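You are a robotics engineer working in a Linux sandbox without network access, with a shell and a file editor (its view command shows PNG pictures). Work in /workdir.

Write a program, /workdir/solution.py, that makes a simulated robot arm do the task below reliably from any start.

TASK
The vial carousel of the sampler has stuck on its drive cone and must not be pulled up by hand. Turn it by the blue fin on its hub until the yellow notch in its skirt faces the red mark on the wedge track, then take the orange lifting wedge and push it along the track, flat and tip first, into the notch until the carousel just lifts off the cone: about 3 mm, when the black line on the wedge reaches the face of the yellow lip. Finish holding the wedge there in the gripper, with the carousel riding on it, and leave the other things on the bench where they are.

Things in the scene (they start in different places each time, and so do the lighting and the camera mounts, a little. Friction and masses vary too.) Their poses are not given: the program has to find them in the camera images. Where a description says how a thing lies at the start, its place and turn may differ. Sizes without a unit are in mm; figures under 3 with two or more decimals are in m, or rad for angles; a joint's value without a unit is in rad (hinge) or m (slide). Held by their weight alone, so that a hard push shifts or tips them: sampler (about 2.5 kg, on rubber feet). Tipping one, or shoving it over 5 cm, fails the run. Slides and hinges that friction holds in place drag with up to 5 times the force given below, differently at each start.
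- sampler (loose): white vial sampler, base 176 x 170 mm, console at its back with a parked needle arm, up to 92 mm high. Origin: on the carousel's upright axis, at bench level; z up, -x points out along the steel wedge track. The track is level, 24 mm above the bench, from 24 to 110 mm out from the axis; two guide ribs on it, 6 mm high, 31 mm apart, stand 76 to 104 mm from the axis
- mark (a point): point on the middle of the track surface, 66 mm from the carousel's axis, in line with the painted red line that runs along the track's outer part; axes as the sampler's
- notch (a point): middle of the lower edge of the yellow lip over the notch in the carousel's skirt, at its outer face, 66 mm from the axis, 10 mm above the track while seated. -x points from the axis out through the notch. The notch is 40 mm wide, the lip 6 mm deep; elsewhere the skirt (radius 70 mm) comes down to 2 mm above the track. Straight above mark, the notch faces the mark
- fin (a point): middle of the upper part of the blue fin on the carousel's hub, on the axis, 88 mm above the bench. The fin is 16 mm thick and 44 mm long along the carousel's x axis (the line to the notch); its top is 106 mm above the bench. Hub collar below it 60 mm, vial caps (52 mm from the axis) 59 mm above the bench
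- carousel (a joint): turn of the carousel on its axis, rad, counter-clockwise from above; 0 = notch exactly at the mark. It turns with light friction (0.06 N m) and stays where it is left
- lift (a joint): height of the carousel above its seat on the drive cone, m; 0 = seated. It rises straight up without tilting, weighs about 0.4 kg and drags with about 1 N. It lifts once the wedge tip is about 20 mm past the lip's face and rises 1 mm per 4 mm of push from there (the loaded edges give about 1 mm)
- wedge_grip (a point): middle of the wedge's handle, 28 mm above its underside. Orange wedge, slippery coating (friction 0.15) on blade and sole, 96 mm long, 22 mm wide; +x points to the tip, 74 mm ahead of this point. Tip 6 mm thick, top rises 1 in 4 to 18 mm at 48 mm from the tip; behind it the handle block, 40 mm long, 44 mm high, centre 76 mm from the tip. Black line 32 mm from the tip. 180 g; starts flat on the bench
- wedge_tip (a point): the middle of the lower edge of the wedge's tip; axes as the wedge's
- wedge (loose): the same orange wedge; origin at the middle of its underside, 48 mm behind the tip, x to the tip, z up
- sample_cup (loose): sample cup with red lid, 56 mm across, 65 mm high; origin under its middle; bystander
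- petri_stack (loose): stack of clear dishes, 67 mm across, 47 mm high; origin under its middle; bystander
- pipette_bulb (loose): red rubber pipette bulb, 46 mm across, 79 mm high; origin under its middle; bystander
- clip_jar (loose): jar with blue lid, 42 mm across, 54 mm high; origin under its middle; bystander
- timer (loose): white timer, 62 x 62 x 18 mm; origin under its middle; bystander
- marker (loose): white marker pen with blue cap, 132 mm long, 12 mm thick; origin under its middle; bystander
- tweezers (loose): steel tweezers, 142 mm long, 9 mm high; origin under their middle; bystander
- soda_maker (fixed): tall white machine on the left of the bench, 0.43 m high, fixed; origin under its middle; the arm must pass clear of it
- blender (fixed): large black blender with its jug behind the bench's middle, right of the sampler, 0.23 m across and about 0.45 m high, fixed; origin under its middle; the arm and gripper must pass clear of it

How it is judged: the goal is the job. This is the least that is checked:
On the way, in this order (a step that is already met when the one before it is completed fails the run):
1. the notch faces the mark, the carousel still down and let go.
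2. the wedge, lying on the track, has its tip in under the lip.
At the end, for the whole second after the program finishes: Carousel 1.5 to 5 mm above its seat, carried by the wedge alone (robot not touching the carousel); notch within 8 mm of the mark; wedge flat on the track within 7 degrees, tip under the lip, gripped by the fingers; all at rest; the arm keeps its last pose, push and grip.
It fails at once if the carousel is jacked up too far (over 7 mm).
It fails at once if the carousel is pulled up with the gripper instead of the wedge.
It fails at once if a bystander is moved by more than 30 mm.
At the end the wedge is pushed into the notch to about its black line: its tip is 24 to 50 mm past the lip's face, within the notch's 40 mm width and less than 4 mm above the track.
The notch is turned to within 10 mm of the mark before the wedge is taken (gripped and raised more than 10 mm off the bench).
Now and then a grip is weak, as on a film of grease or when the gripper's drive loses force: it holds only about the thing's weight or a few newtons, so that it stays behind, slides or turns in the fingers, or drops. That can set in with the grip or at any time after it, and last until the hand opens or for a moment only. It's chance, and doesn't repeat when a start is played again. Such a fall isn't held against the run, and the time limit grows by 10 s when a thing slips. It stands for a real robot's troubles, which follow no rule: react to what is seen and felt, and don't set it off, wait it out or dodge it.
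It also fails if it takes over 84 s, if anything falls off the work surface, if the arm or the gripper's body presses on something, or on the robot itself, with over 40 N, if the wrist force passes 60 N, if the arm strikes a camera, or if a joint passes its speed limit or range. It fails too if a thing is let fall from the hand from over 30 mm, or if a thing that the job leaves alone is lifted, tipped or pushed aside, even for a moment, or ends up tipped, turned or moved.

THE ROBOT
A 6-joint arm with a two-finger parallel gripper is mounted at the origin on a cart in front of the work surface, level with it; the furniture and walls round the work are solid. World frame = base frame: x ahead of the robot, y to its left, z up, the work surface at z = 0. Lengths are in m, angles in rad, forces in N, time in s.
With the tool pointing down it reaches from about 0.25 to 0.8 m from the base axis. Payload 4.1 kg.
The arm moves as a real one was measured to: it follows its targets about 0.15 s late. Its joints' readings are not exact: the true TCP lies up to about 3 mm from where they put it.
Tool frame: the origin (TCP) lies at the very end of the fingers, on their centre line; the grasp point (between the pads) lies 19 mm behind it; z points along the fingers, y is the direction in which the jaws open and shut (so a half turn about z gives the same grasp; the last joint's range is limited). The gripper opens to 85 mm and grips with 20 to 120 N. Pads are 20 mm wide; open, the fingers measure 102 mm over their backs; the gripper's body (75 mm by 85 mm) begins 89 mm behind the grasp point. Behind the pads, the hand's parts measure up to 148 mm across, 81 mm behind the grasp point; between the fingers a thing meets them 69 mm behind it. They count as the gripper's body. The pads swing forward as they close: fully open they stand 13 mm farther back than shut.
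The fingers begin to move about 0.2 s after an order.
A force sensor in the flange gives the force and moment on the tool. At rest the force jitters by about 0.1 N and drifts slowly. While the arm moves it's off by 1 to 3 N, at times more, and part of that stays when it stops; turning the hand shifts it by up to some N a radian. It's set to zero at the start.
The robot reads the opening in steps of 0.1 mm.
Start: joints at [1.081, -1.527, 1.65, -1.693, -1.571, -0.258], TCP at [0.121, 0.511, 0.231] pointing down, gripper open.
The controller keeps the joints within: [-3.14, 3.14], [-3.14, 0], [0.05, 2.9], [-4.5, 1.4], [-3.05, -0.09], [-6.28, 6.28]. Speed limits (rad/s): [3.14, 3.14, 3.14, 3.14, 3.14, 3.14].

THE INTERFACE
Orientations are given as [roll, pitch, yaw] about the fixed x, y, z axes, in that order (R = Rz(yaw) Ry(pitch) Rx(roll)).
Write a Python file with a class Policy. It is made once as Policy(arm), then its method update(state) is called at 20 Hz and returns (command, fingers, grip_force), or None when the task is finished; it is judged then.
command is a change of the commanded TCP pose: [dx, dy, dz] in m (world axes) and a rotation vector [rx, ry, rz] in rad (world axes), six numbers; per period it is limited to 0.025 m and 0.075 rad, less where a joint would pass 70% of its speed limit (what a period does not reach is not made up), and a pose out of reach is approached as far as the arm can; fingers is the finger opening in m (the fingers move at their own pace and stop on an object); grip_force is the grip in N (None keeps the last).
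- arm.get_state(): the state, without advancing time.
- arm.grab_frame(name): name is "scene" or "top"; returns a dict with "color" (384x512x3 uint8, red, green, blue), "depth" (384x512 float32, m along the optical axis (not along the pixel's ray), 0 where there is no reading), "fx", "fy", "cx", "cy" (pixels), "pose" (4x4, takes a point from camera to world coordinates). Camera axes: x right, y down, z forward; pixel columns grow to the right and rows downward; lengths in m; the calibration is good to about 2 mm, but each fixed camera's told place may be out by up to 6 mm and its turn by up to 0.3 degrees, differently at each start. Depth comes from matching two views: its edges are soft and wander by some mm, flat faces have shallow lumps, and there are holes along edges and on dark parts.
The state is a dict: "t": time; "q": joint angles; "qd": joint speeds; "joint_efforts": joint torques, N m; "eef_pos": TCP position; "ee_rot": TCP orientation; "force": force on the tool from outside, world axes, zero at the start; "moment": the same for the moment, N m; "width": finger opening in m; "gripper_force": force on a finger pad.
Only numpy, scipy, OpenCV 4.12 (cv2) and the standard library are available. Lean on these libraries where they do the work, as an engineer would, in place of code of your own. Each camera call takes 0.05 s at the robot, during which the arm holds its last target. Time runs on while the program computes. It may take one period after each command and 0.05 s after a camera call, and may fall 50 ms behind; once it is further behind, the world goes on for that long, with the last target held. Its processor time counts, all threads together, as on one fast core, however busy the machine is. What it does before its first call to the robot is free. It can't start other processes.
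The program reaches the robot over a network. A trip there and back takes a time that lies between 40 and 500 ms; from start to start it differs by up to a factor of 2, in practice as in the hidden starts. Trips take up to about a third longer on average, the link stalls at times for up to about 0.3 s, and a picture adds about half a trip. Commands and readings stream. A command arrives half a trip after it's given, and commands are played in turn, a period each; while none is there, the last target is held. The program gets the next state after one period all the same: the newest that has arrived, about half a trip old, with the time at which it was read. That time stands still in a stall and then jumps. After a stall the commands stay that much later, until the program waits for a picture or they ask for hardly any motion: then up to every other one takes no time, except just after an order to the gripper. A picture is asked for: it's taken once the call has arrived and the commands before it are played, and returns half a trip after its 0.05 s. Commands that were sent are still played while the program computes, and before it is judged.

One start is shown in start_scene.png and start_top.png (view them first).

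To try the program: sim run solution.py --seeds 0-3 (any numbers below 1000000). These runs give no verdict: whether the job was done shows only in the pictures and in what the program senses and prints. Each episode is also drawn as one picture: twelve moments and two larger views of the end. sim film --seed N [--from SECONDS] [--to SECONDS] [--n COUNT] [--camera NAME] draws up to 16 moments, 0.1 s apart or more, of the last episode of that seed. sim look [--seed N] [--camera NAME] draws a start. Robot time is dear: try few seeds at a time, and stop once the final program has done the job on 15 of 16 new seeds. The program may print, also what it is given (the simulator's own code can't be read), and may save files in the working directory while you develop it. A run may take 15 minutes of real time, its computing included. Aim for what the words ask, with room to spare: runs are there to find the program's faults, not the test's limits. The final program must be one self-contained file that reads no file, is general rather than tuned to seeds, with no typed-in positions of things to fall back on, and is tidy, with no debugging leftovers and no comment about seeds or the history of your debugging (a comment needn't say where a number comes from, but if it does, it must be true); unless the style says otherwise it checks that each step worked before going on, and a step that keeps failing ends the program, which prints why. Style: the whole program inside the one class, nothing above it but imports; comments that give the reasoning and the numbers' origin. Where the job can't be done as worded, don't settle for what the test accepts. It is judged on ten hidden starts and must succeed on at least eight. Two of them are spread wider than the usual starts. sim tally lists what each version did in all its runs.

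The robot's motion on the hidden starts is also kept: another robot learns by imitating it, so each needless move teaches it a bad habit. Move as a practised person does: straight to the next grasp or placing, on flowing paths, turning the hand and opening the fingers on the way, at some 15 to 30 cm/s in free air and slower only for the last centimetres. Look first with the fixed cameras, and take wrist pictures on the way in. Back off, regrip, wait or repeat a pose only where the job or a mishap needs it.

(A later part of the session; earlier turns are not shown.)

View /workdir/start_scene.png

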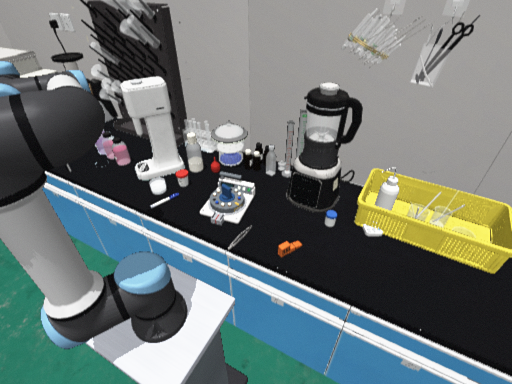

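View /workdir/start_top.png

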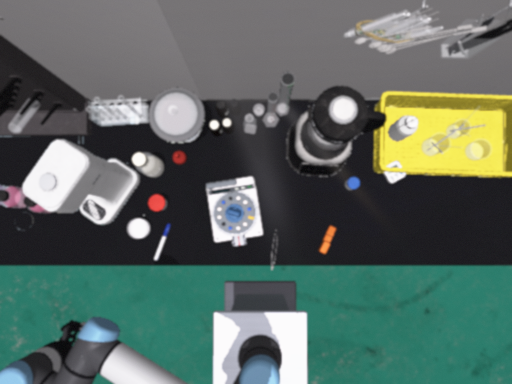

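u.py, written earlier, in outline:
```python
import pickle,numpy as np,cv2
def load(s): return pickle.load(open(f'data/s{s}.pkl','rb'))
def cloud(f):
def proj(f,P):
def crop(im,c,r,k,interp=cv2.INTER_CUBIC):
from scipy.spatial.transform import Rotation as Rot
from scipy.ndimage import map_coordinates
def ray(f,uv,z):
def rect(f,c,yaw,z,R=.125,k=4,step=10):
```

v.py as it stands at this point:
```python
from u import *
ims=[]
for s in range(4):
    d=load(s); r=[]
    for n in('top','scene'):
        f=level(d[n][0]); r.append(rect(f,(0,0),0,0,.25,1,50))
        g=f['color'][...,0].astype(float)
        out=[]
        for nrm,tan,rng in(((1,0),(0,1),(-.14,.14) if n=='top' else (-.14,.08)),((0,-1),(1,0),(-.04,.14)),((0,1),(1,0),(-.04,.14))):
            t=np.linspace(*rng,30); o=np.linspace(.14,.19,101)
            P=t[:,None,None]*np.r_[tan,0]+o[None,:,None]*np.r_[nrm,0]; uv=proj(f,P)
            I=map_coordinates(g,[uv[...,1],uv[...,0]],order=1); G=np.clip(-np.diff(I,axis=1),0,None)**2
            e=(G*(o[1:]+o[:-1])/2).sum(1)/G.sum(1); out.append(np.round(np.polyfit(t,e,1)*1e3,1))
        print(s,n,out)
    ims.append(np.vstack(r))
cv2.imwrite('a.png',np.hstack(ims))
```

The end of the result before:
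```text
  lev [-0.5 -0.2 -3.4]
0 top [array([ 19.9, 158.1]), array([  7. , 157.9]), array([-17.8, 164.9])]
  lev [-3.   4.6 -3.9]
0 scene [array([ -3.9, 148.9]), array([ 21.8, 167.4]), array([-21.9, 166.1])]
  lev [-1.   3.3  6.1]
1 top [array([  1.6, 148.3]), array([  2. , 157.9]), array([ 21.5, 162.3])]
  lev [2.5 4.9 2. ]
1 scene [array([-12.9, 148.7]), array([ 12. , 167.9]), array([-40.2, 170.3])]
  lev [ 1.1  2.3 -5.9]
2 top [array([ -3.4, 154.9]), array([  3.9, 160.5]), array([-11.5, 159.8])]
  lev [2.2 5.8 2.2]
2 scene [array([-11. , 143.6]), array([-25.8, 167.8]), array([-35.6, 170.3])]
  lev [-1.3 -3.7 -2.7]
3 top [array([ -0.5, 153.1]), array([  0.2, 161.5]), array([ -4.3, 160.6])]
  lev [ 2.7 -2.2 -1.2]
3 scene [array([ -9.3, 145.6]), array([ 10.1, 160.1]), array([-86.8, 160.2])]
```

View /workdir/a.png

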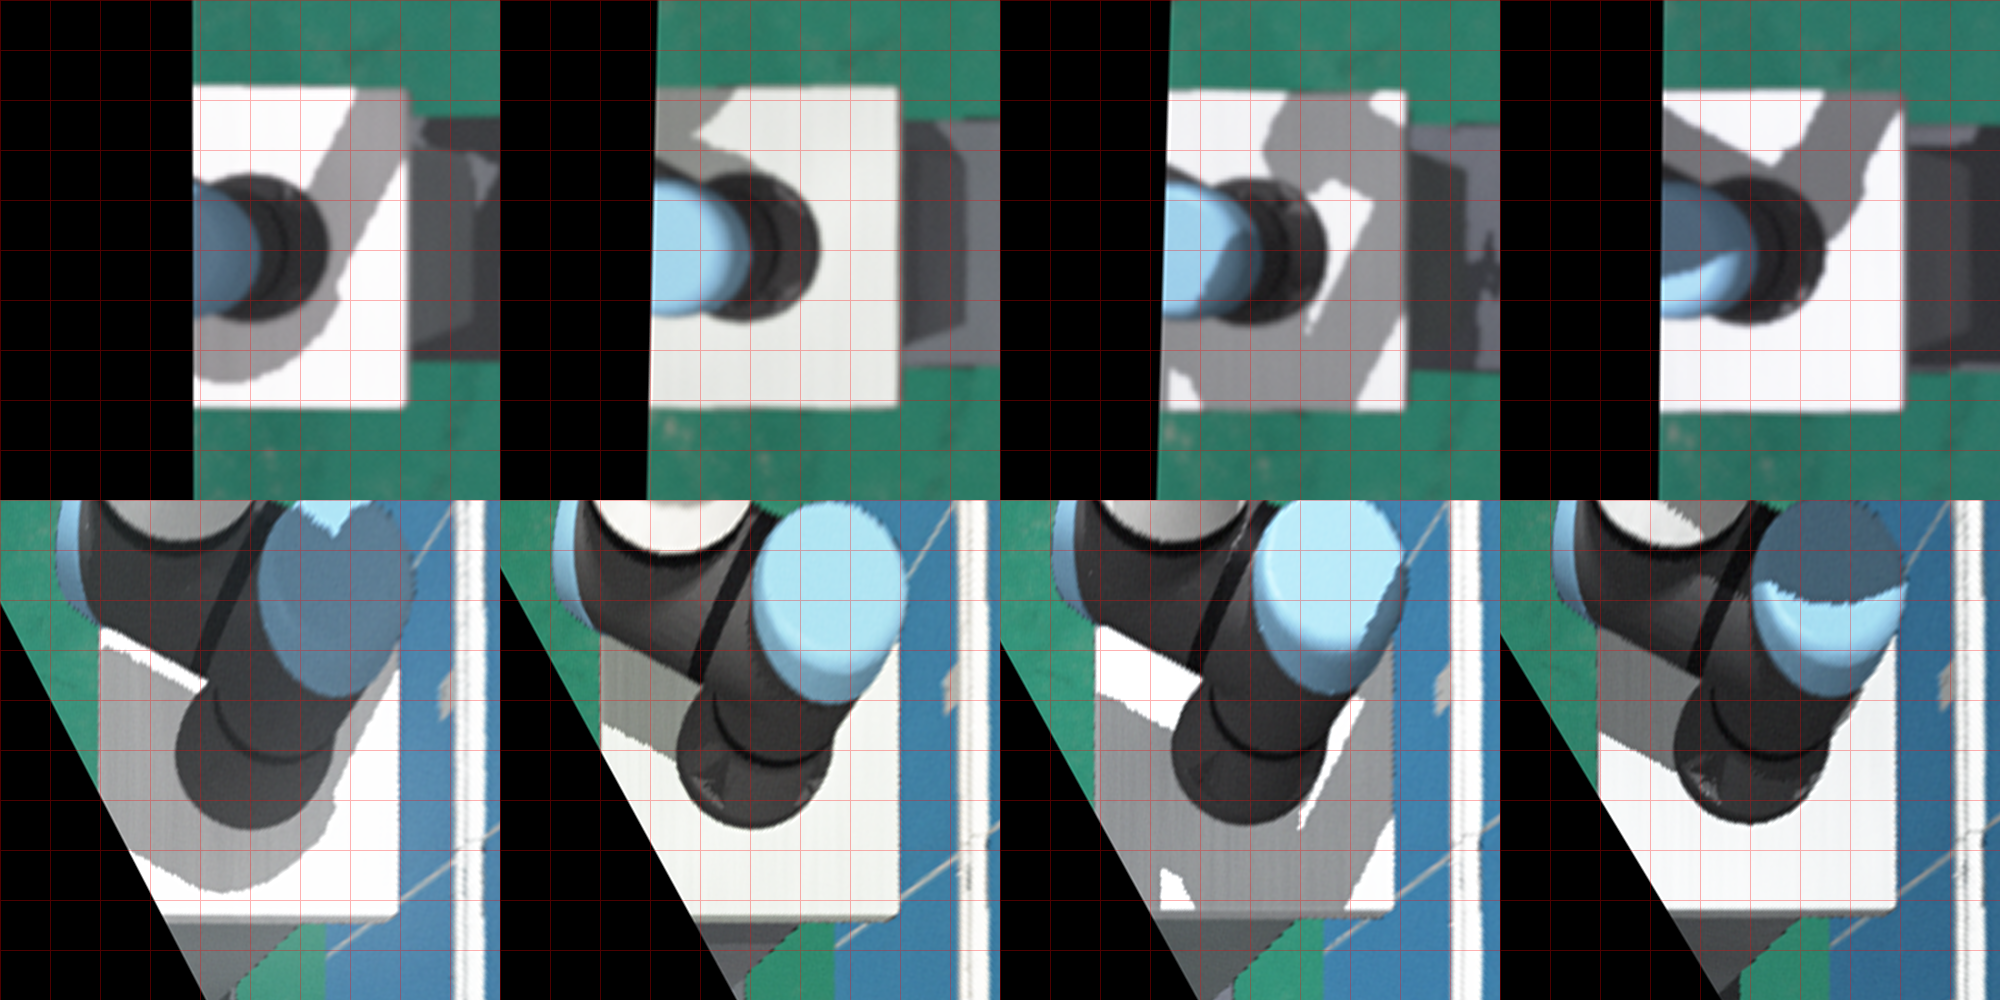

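```bash
cd /workdir; cat > per.py <<'E'
import cv2
import numpy as np
from scipy.ndimage import map_coordinates
from scipy.optimize import least_squares
from scipy.spatial.transform import Rotation

class P:
    FOOT_R=0.0755
    @staticmethod
    def rz(a):
        c, s = np.cos(a), np.sin(a)
        return np.array([[c, -s, 0], [s, c, 0], [0, 0, 1.0]])
    @staticmethod
    def project(f, pts):
        q = (np.asarray(pts) - f["pose"][:3, 3]) @ f["pose"][:3, :3]
        return q[..., :2] / q[..., 2:] * (f["fx"], f["fy"]) + (f["cx"], f["cy"])
    @staticmethod
    def rays(f, u, v):
        d = np.stack([(u - f["cx"]) / f["fx"], (v - f["cy"]) / f["fy"], np.ones_like(u, float)], -1)
        return d @ f["pose"][:3, :3].T
    def at_height(self, f, u, v, z):
        d, eye = self.rays(f, u, v), f["pose"][:3, 3]
        return eye + d * ((z - eye[2]) / d[..., 2])[..., None]
    def points(self, f, u, v):
        return f["pose"][:3, 3] + self.rays(f, u, v) * f["depth"][v, u][..., None]
    def sample(self, f, image, pts):
        uv = self.project(f, pts)
        return map_coordinates(image, [uv[..., 1], uv[..., 0]], order=1, output=float)
    def edges(self, f, pts, normals, reach):
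        s = np.arange(-reach, reach, 0.0005)
        grey = cv2.cvtColor(f["color"], cv2.COLOR_RGB2GRAY)
        g = self.sample(f, grey, pts[:, None] + s[:, None] * normals[:, None])
        k = 10
        step = g[:, 2 * k:] - g[:, :-2 * k]
        i = np.argmax(g[:, k+3:-k+3] - g[:, k-3:-k-3], 1)
        win = np.take_along_axis(g, i[:, None] + np.arange(2 * k + 1), 1)
        dark, light = win[:, 0], win[:, -1]
        share = (win.mean(1) - dark) / np.maximum(light - dark, 1)
        at = s[i + k] + (0.5 - share) * (2 * k + 1) * 0.0005
        good = (light - dark > 40) & (light > 1.8 * dark) & (dark<90)
        return pts + at[:, None] * normals, good
    def calibrate(self, f):
        f = dict(f, pose=f["pose"].copy())
        pose = f["pose"]
        v, u = np.mgrid[0:384:2, 0:512:2]
        p = self.points(f, u, v)
        r = np.hypot(p[..., 0], p[..., 1])
        flat = (np.abs(p[..., 2]) < 0.02) & (r < 0.95) & ((f["color"][::2, ::2].max(-1) < 80) | (r < 0.2))
        p = p[cv2.erode(flat.astype(np.uint8), np.ones((3, 3))) > 0]
        a = np.c_[p[:, :2] - pose[:2, 3], np.ones(len(p))]
        keep = np.ones(len(p), bool)
        for _ in range(3):
            plane = np.linalg.lstsq(a[keep], p[keep, 2], rcond=None)[0]
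            off = p[:, 2] - a @ plane
            keep = np.abs(off) < 2.5 * off[keep].std()
        pose[:3, :3] = Rotation.from_rotvec([-plane[1], plane[0], 0]).as_matrix() @ pose[:3, :3]
        pose[2, 3] -= plane[2]
        t = np.arctan2(pose[1, 3], pose[0, 3]) + np.linspace(-1.3, 1.3, 60)
        out = np.c_[np.cos(t), np.sin(t), 0 * t]
        for reach in (0.02, 0.009):
            rim, good = self.edges(f, self.FOOT_R * out, out, reach)
            fit = least_squares(lambda c: np.linalg.norm(rim[good, :2] - c, axis=1) - self.FOOT_R, [0, 0], loss="cauchy", f_scale=0.001)
            f3 = least_squares(lambda c: np.linalg.norm(rim[good, :2] - c[:2], axis=1) - c[2], [0, 0,.075], loss="cauchy", f_scale=0.001)
            pose[:2, 3] -= fit.x
            if reach>.01: first=fit.x
        print('   cal',np.round(plane*1e3,1),np.round(first*1e3,1),good.sum(),np.round(f3.x*1e3,1),round(fit.fun.std()*1e3,2))
        return f
E
cat > v.py <<'E'
from u import *
from per import *
p=P()
C={0:(243,205),1:(221,176),2:(233,186),3:(252,194)}
def blob(f,ch,P,rad):
    uv=p.project(f,P)
    for _ in range(3):
        u0,v0=np.round(uv).astype(int); v,u=np.mgrid[v0-6:v0+7,u0-6:u0+7]
        w=ch[v,u]*(np.hypot(u-uv[0],v-uv[1])<rad); w=np.clip(w-.35*w.max(),0,None)
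        uv=np.array([(w*u).sum(),(w*v).sum()])/w.sum()
    return uv
ims=[]
for s in range(4):
    d=load(s); F={n:p.calibrate(d[n][0]) for n in('top','scene')}
    f=F['top']; c=ray(f,C[s],.06)
    col=f['color'].astype(float); ye=np.minimum(col[...,0],col[...,1])-col[...,2]
    a=np.radians(np.arange(360)); ring=c+.056*np.c_[np.cos(a),np.sin(a),0*a]
    an=a[p.sample(f,ye,ring).argmax()]
    for n in F:
        f=F[n]; col=f['color'].astype(float); ye=np.minimum(col[...,0],col[...,1])-col[...,2]; bl=col[...,2]-col[...,1]; dk=120-col.mean(-1) if n=='scene' else 150-col.mean(-1)
        st=np.radians([30,150,270]); M=np.c_[.052*np.cos(st),.052*np.sin(st),0*st+.059]
        Q=np.array([ray(f,blob(f,bl,np.r_[c[:2],0]+p.rz(an)@m,3),.059) for m in M])
        r=least_squares(lambda x:((M@p.rz(x[2]).T)[:,:2]+x[:2]-Q[:,:2]).ravel(),[c[0],c[1],an]).x
        if n=='top': c=np.r_[r[:2],0]; an=r[2]
        o=[(Q-c)@p.rz(an)-M]
        y=(ray(f,blob(f,ye,c+p.rz(an)@[.056,0,.048],4),.048)-c)@p.rz(an)
        print(s,n,np.round(r[:2]*1e3,1),np.round(np.degrees(r[2]),1),np.round(o[0][:,:2].ravel()*1e3,1),'yel',np.round(y*1e3,1))
    yaw={0:-.33,1:.33,2:-.24,3:.05}[s]
    t=np.linspace(-.075,.05,15); t2=np.r_[np.linspace(-.075,-.035,6),np.linspace(.035,.075,6)]
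    M=np.r_[np.c_[t,0*t+.085],np.c_[t,0*t-.085],np.c_[0*t2-.088,t2]]; M=np.c_[M,np.full(len(M),.018)]
    N=np.array([(0,-1,0)]*15+[(0,1,0)]*15+[(1,0,0)]*12,float)
    for _ in range(2):
        E,g=p.edges(F['top'],c+M@p.rz(yaw).T,N@p.rz(yaw).T,.015)
        r=least_squares(lambda x:(((E-np.r_[x[:2],0])@p.rz(x[2])-M)*N).sum(1)[g],[c[0],c[1],yaw]); yaw=r.x[2]
    print('   base',np.round((r.x[:2]-c[:2])@p.rz(yaw)[:2,:2]*1e3,1),np.degrees(yaw).round(2),g.sum(),np.round(r.fun.std()*1e3,2),np.round(r.fun[:30].mean()*1e3,2))
    ims.append(rect(F['scene'],c,yaw,.024))
cv2.imwrite('a.png',np.vstack([np.hstack(ims[:2]),np.hstack(ims[2:])]))
E
python3 v.py
```

View /workdir/a.png

```text
   cal [-0.8 -0.1  3.3] [3.2 2.7] 57 [ 2.2 -0.  73.6] 0.67
   cal [-3.   4.8  3.8] [-0.2 -4.2] 60 [-0.1 -0.3 75.3] 0.18
0 top [541.6  63. ] 223.9 [ 0.   0.2  0.1  0.  -0.1 -0.2] yel [58.6  0.6 48. ]
0 scene [537.7  61.7] 224.5 [ 3.8 -1.   3.7 -3.2  3.6 -1.1] yel [58.6 -0.4 48. ]
   base [-1.1  0.2] -19.53 42 0.62 -1.25
   cal [-1.   3.4 -6.1] [-5.3  3.2] 57 [-0.4  0.1 75.9] 0.41
   cal [ 2.5  4.6 -2. ] [ 1.  -3.1] 60 [ 0.2  0.5 75.9] 0.32
1 top [610.2 113.2] 240.2 [ 0.2 -0.1 -0.2  0.   0.1  0.1] yel [57.8 -0.  48. ]
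1 scene [604.9 112.1] 239.6 [ 5.8 -5.8 -0.2 -1.1  5.1 -5.2] yel [58.6 -3.6 48. ]
   base [-1.3 -0.3] 18.07 42 0.88 -1.79
   cal [0.9 2.  5.9] [ 2.6 -1.3] 49 [ 2.4  0.1 73.4] 1.34
   cal [ 2.1  5.8 -2.2] [-4.   0.3] 60 [-0.1 -0.1 75.4] 0.31
2 top [590.5  84.9] 217.9 [-0.4 -0.3  0.3 -0.1  0.1  0.4] yel [58.2  0.  48. ]
2 scene [585.5  83.4] 218.4 [ 4.5 -2.   4.8 -2.4  5.6 -1.3] yel [59.7 -0.9 48. ]
   base [-1.   0.8] -16.6 42 0.81 -1.31
   cal [-1.3 -3.9  2.8] [ 0.1 -0.2] 49 [ 2.1  0.3 73.6] 0.73
   cal [ 2.7 -2.2  1.2] [-1.9  1.6] 60 [ 0.   0.  75.5] 0.41
3 top [559.5  26.5] 216.1 [-0.3 -0.2  0.2  0.   0.1  0.2] yel [58.3 -0.1 48. ]
3 scene [553.7  24.8] 216.1 [ 5.8 -2.3  5.4 -2.   5.8 -2. ] yel [60.6 -1.5 48. ]
   base [-1.1 -0.1] 3.32 42 0.77 -1.17
```

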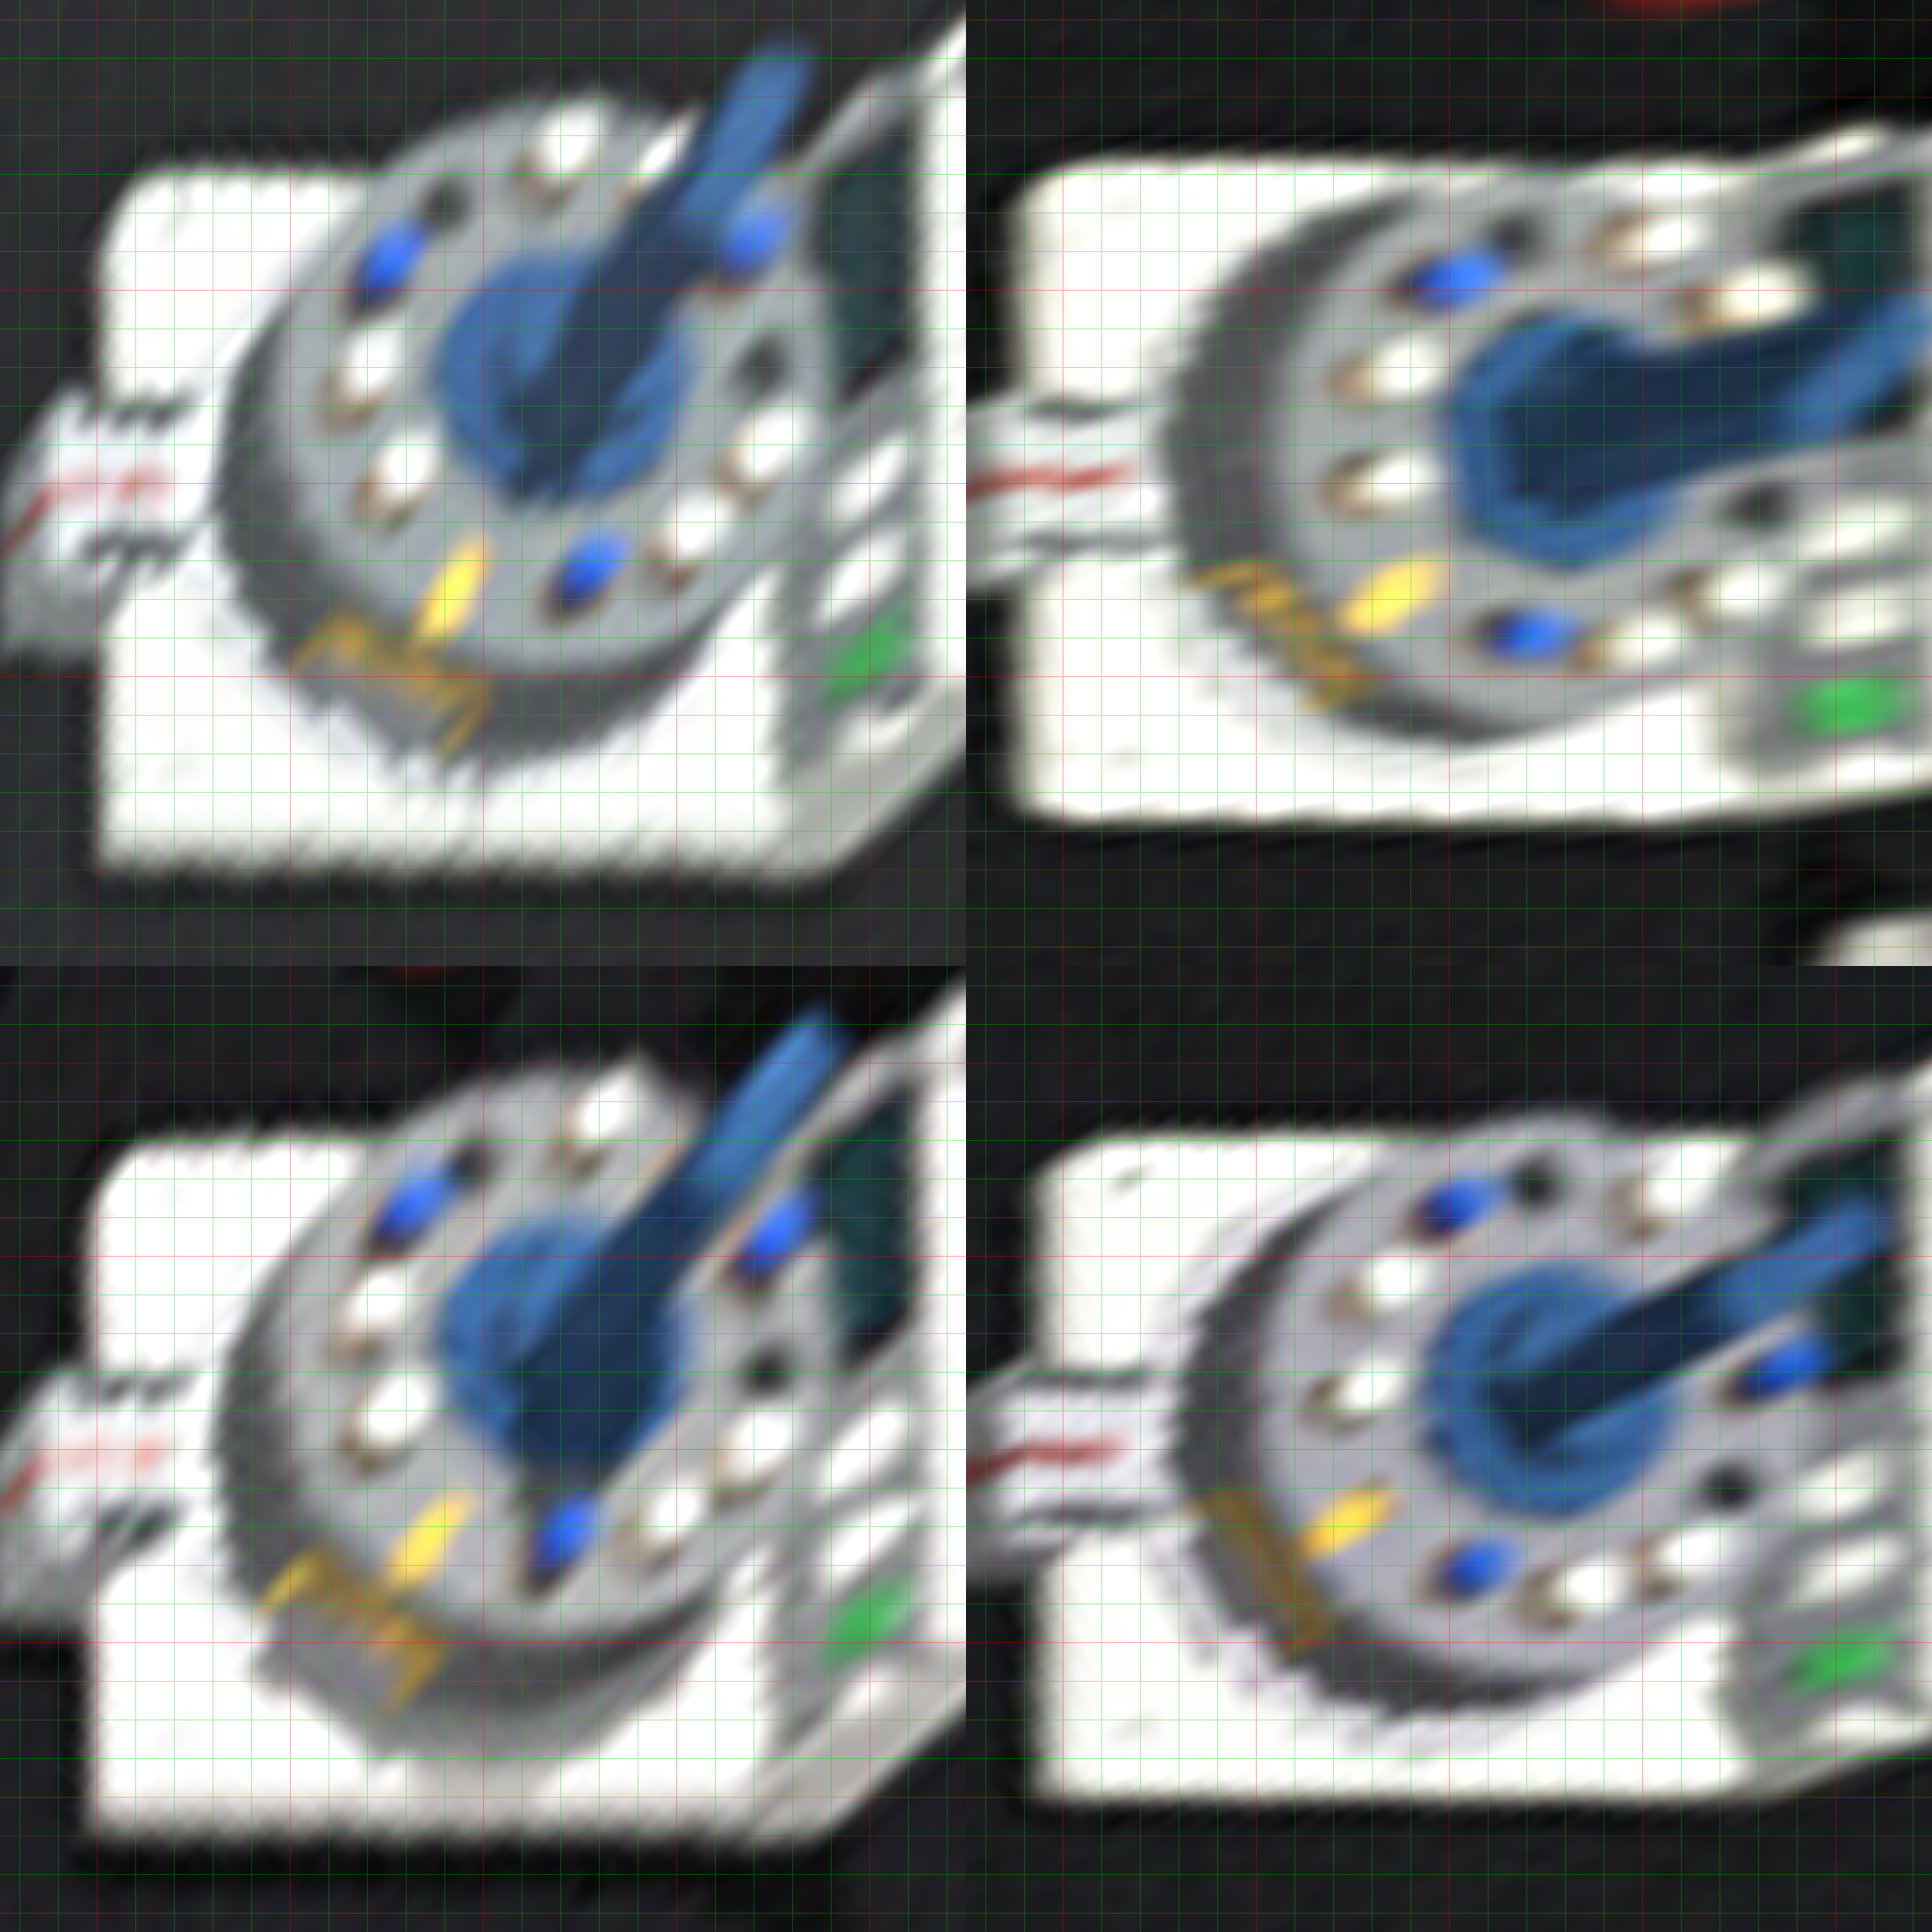

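```bash
cd /workdir; sed -i 's/^class P:/class Base:/' per.py; cat > proto_tail.py <<'E'
import pickle,time
class Policy(Base):
    BLADE=np.array([(x,y,z) for x,z in((.074,0),(.074,.006),(.026,.018),(0,.018),(0,0)) for y in(-.011,.011)])
    HANDLE=np.array([(x,y,z) for x in(-.022,.018) for y in(-.011,.011) for z in(0,.044)])
    def __init__(s,arm):
        s.arm=arm; s.job=s.run(); s.log=[]; s.frames=[]; s.tag=''; s.poses={}
        s.fingers=.085; s.grip=20; s.pos=None
    def update(s,st):
        s.st=st
        if s.pos is None: s.pos=st['eef_pos'].copy(); s.rot=Rotation.from_euler('xyz',st['ee_rot'])
        p,r=s.pos.copy(),s.rot
        try: next(s.job)
        except StopIteration:
            pickle.dump((s.log,s.frames),open('data/run_%d.pkl'%int(time.time()),'wb')); return None
        s.log.append(dict(st,cmd=s.pos.copy(),tag=s.tag,fingers=s.fingers))
        return np.r_[s.pos-p,(s.rot*r.inv()).as_rotvec()],s.fingers,s.grip
    def look(s,n):
        f=s.arm.grab_frame(n)
        if n not in s.poses:
            s.FOOT_R=.0742 if n=='top' else .0755
            s.poses[n]=s.calibrate(f)['pose']
        f=dict(f,pose=s.poses[n]); s.frames.append(dict(f,name=n,tag=s.tag,st=s.arm.get_state())); return f
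    def down(s,yaw): return Rotation.from_euler('xyz',[np.pi,0,yaw])
    def glide(s,legs,rot=None,blend=.6):
        r0=s.rot; turn=((rot or r0)*r0.inv()).as_rotvec()
        pts=[np.r_[s.pos,0]]; ts=[0]
        for p,v,sh in legs:
            q=np.r_[p,sh]; d=q-pts[-1]; ts.append(ts[-1]+max(np.linalg.norm(d[:3])/v,d[3]*np.linalg.norm(turn)/.8,1e-3)); pts.append(q)
        n=int(blend/.05); w=np.hanning(n+2)[1:-1]; t=np.arange(2-n,ts[-1]/.05+n)*.05
        path=np.array([np.convolve(np.interp(t,ts,c),w/w.sum(),'valid') for c in np.array(pts).T]).T
        for q in path:
            s.pos=q[:3]; s.rot=Rotation.from_rotvec(turn*q[3])*r0; yield
    def wait(s,t):
        for _ in range(int(t/.05)): yield
    def blob(s,f,ch,P,rad):
        uv=s.project(f,P)
        for _ in range(3):
            u0,v0=np.round(uv).astype(int); v,u=np.mgrid[v0-6:v0+7,u0-6:u0+7]
            w=ch[v,u]*(np.hypot(u-uv[0],v-uv[1])<rad); w=np.clip(w-.35*w.max(),0,None)
            uv=np.array([(w*u).sum(),(w*v).sum()])/w.sum()
        return s.at_height(f,uv[0],uv[1],P[2])
    def sampler(s,f):
        col=f['color'].astype(np.float32); R,G,B=cv2.split(col)
        k,l,st,ce=cv2.connectedComponentsWithStats(((B-R>25)&(B>1.3*R)&(B>G)).astype(np.uint8)); best=0
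        a=np.radians(np.arange(360)); ye=np.minimum(R,G)-B
        for i in range(1,k):
            if 150<st[i,4]<500:
                c=s.at_height(f,*ce[i],.058); ring=c+.058*np.c_[np.cos(a),np.sin(a),0*a]
                sc=np.percentile(s.sample(f,B,ring),20)
                if sc>best: best=sc; C=c*[1,1,0]; an=a[s.sample(f,ye,ring).argmax()]
        st=np.radians([30,150,270]); M=np.c_[.052*np.cos(st),.052*np.sin(st),0*st+.058]
        Q=np.array([s.blob(f,B-G,C+s.rz(an)@m,3) for m in M])
        r=least_squares(lambda x:((M@s.rz(x[2]).T)[:,:2]+x[:2]-Q[:,:2]).ravel(),[C[0],C[1],an]).x; c=np.r_[r[:2],0]; an=r[2]-np.pi
        ring=c+[0,0,.024]+np.linspace(.082,.104,8)[:,None,None]*np.c_[np.cos(a),np.sin(a),0*a]
        yaw=a[s.sample(f,R-G,ring).min(0).argmax()]-np.pi
        t=np.linspace(-.075,.05,15); t2=np.r_[np.linspace(-.075,-.035,6),np.linspace(.035,.075,6)]
        M=np.r_[np.c_[t,0*t+.0863],np.c_[t,0*t-.0863],np.c_[0*t2-.089,t2]]; M=np.c_[M,np.full(len(M),.018)]
        N=np.array([(0,-1,0)]*15+[(0,1,0)]*15+[(1,0,0)]*12,float); print('red',np.degrees(yaw))
        for _ in range(2):
            E,g=s.edges(f,c+M@s.rz(yaw).T,N@s.rz(yaw).T,.012)
            r=least_squares(lambda x:(((E-np.r_[x[:2],0])@s.rz(x[2])-M)*N).sum(1)[g],[c[0],c[1],yaw]); yaw=r.x[2]
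        print('sampler',c,np.degrees([yaw,an-yaw])); return c,yaw,an
    def wedge(s,f):
        R,G,B=cv2.split(f['color'].astype(np.float32))
        k,l,st,ce=cv2.connectedComponentsWithStats(((R-G>35)&(G-B>.3*(R-G))&(G<.8*R)).astype(np.uint8))
        i=1+st[1:,4].argmax(); v,u=np.nonzero(l==i); p=s.at_height(f,u,v,.02); z=s.points(f,u,v)[:,2]; ok=z<.1
        c=p.mean(0); d=np.linalg.svd(p-c,full_matrices=False)[2][0]
        if np.polyfit(((p-c)@d)[ok],z[ok],1)[0]>0: d=-d
        v,u=np.nonzero(cv2.dilate((l==i).astype(np.uint8),np.ones((7,7)))); obs=np.clip((R-G)[v,u]/60,0,1); px=np.c_[u,v]
        def res(x):
            sd=[]
            for part in(s.BLADE,s.HANDLE):
                q=s.project(f,part@s.rz(x[2]).T+[x[0],x[1],0]); q=q[cv2.convexHull(q.astype(np.float32),returnPoints=False)[:,0]]
                e=np.roll(q,-1,0)-q; n=np.c_[e[:,1],-e[:,0]]/np.linalg.norm(e,axis=1)[:,None]
                sd.append((px@n.T-(q*n).sum(1)).max(1))
            return .5-.5*np.tanh((np.minimum(*sd)-x[3])/.7)-obs
        c=c-.024*d; r=least_squares(res,[c[0],c[1],np.arctan2(d[1],d[0]),.3],x_scale=[.003,.003,.1,1],xtol=1e-4)
        print('wedge',r.x,r.fun.std()); return np.r_[r.x[:2],0],r.x[2]
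    def run(s):
        Z=np.array([0,0,1.])
        top=s.look('top'); sc=s.look('scene'); c,yaw,an=s.sampler(top); w,wy=s.wedge(top); s.wedge(sc)
        s.tag='tofin'; s.fingers=.042
        yield from s.glide([(c+.135*Z,.28,1),(c+.075*Z,.1,1)],s.down(an))
        s.tag='close'; s.fingers=0; yield from s.wait(1.2)
        s.tag='probe'; y=s.rz(an)[:,1]; p=s.pos.copy()
        yield from s.glide([(p+.002*y,.004,1),(p-.002*y,.004,1),(p,.004,1)],blend=.2)
        s.tag='turn'; s.grip=50; yield from s.glide([(p,1,1)],s.down(yaw)); yield from s.wait(.5)
        s.look('scene'); s.tag='open'; s.fingers=.046; yield from s.wait(.8); s.tag='towedge'
        yield from s.glide([(c+.13*Z,.12,0),(w+.09*Z,.28,1),(w+.014*Z,.1,1)],s.down(wy))
        c,yaw,an=s.sampler(s.look('top')); s.tag='closew'; s.fingers=0; s.grip=60; yield from s.wait(1); s.look('scene')
        x=s.rz(yaw)[:,0]; h=c-.152*x; s.tag='carry'
        yield from s.glide([(w+.07*Z,.12,0),(h+.065*Z,.25,1),(h+.05*Z,.05,1)],s.down(yaw)); yield from s.wait(.3)
        s.look('scene'); s.look('top'); s.tag='lower'
        yield from s.glide([(h+.041*Z,.03,1)],blend=.3); yield from s.wait(.3); f0=s.st['force']; s.tag='touch'
        while s.st['force'][2]-f0[2]<4 and s.pos[2]>.033: s.pos=s.pos-.00015*Z; yield
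        zt=s.st['eef_pos'][2]; s.tag='back'; yield from s.glide([(h+zt*Z,.02,1)],blend=.2); yield from s.wait(.4)
        s.look('scene'); s.look('top'); s.tag='push'
        yield from s.glide([(c-.108*x+zt*Z,.015,1)],blend=.3); s.tag='end'; yield from s.wait(.8); s.look('scene'); s.look('top')
E
cat per.py proto_tail.py > proto.py; sim run proto.py --seeds 0-1; ls data
cat > lg.py <<'E'
import pickle,sys,numpy as np
np.set_printoptions(suppress=True,linewidth=200,formatter={'float':'{:6.1f}'.format})
log,fr=pickle.load(open(sys.argv[1],'rb'))[:2]; k=int(sys.argv[2]); tags=sys.argv[3:]
for i,l in enumerate(log):
    if i%k==0 and (not tags or l['tag'] in tags): print('%5.2f %-7s'%(l['t'],l['tag'][:7]),l['cmd']*1e3,(l['eef_pos']-l['cmd'])*1e3,'%.1f'%np.degrees(l['ee_rot'][2]),'F',l['force'],'M',l['moment']*100,'w%.1f g%.0f'%(l['width']*1e3,l['gripper_force']))
E
```

```text
seed 0: ran (29.2 s)
  peaks (forces smoothed over 0.04 s; joint_speed as a share of its limit): {'wrist_N': 20.13, 'joint_speed': 0.25}
  printed:
       cal [-0.8 -0.1  3.3] [4.6 2.6] 57 [ 0.9  0.1 73.5] 0.4
       cal [-2.9  4.8  3.8] [-0.2 -4.2] 60 [-0.1 -0.3 75.3] 0.18
    red -20.000000000000004
    sampler [0.54007685 0.06307476 0.        ] [-19.54274212  63.41329076]
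    wedge [ 0.47053206 -0.37775975  0.03934176  1.0906602 ] 0.09585561786431565
    wedge [ 0.52388919 -0.37485049 -3.10160843  0.47790015] 0.2453489167484443
    red -20.000000000000004
    sampler [0.54014241 0.06298358 0.        ] [-19.54398737   0.34321183]
seed 1: ran (28.24 s)
  peaks (forces smoothed over 0.04 s; joint_speed as a share of its limit): {'wrist_N': 22.32, 'joint_speed': 0.25}
  printed:
       cal [-1.   3.4 -6.1] [-3.7  3.3] 55 [-2.2  0.  76. ] 0.62
       cal [ 2.5  4.1 -1.8] [ 1.  -2.7] 60 [ 0.2  0.5 75.9] 0.32
    red 17.00000000000001
    sampler [0.60877727 0.11329229 0.        ] [18.07526478 42.11581612]
    wedge [ 0.37391861 -0.23828726  0.20322459  1.15382039] 0.10004692058422446
    wedge [ 0.37256242 -0.23546551  0.18627153  0.30781566] 0.0985394351902084
    red 18.0
    sampler [0.60870068 0.1133523  0.        ] [18.04622463  0.37278479]
seed 0 drawn, picture: /workdir/pics/film_6_0.png
seed 1 drawn, picture: /workdir/pics/film_6_1.png
2 run
run_1799217112.pkl
run_1799217127.pkl
s0.pkl
s1.pkl
s2.pkl
s3.pkl
```

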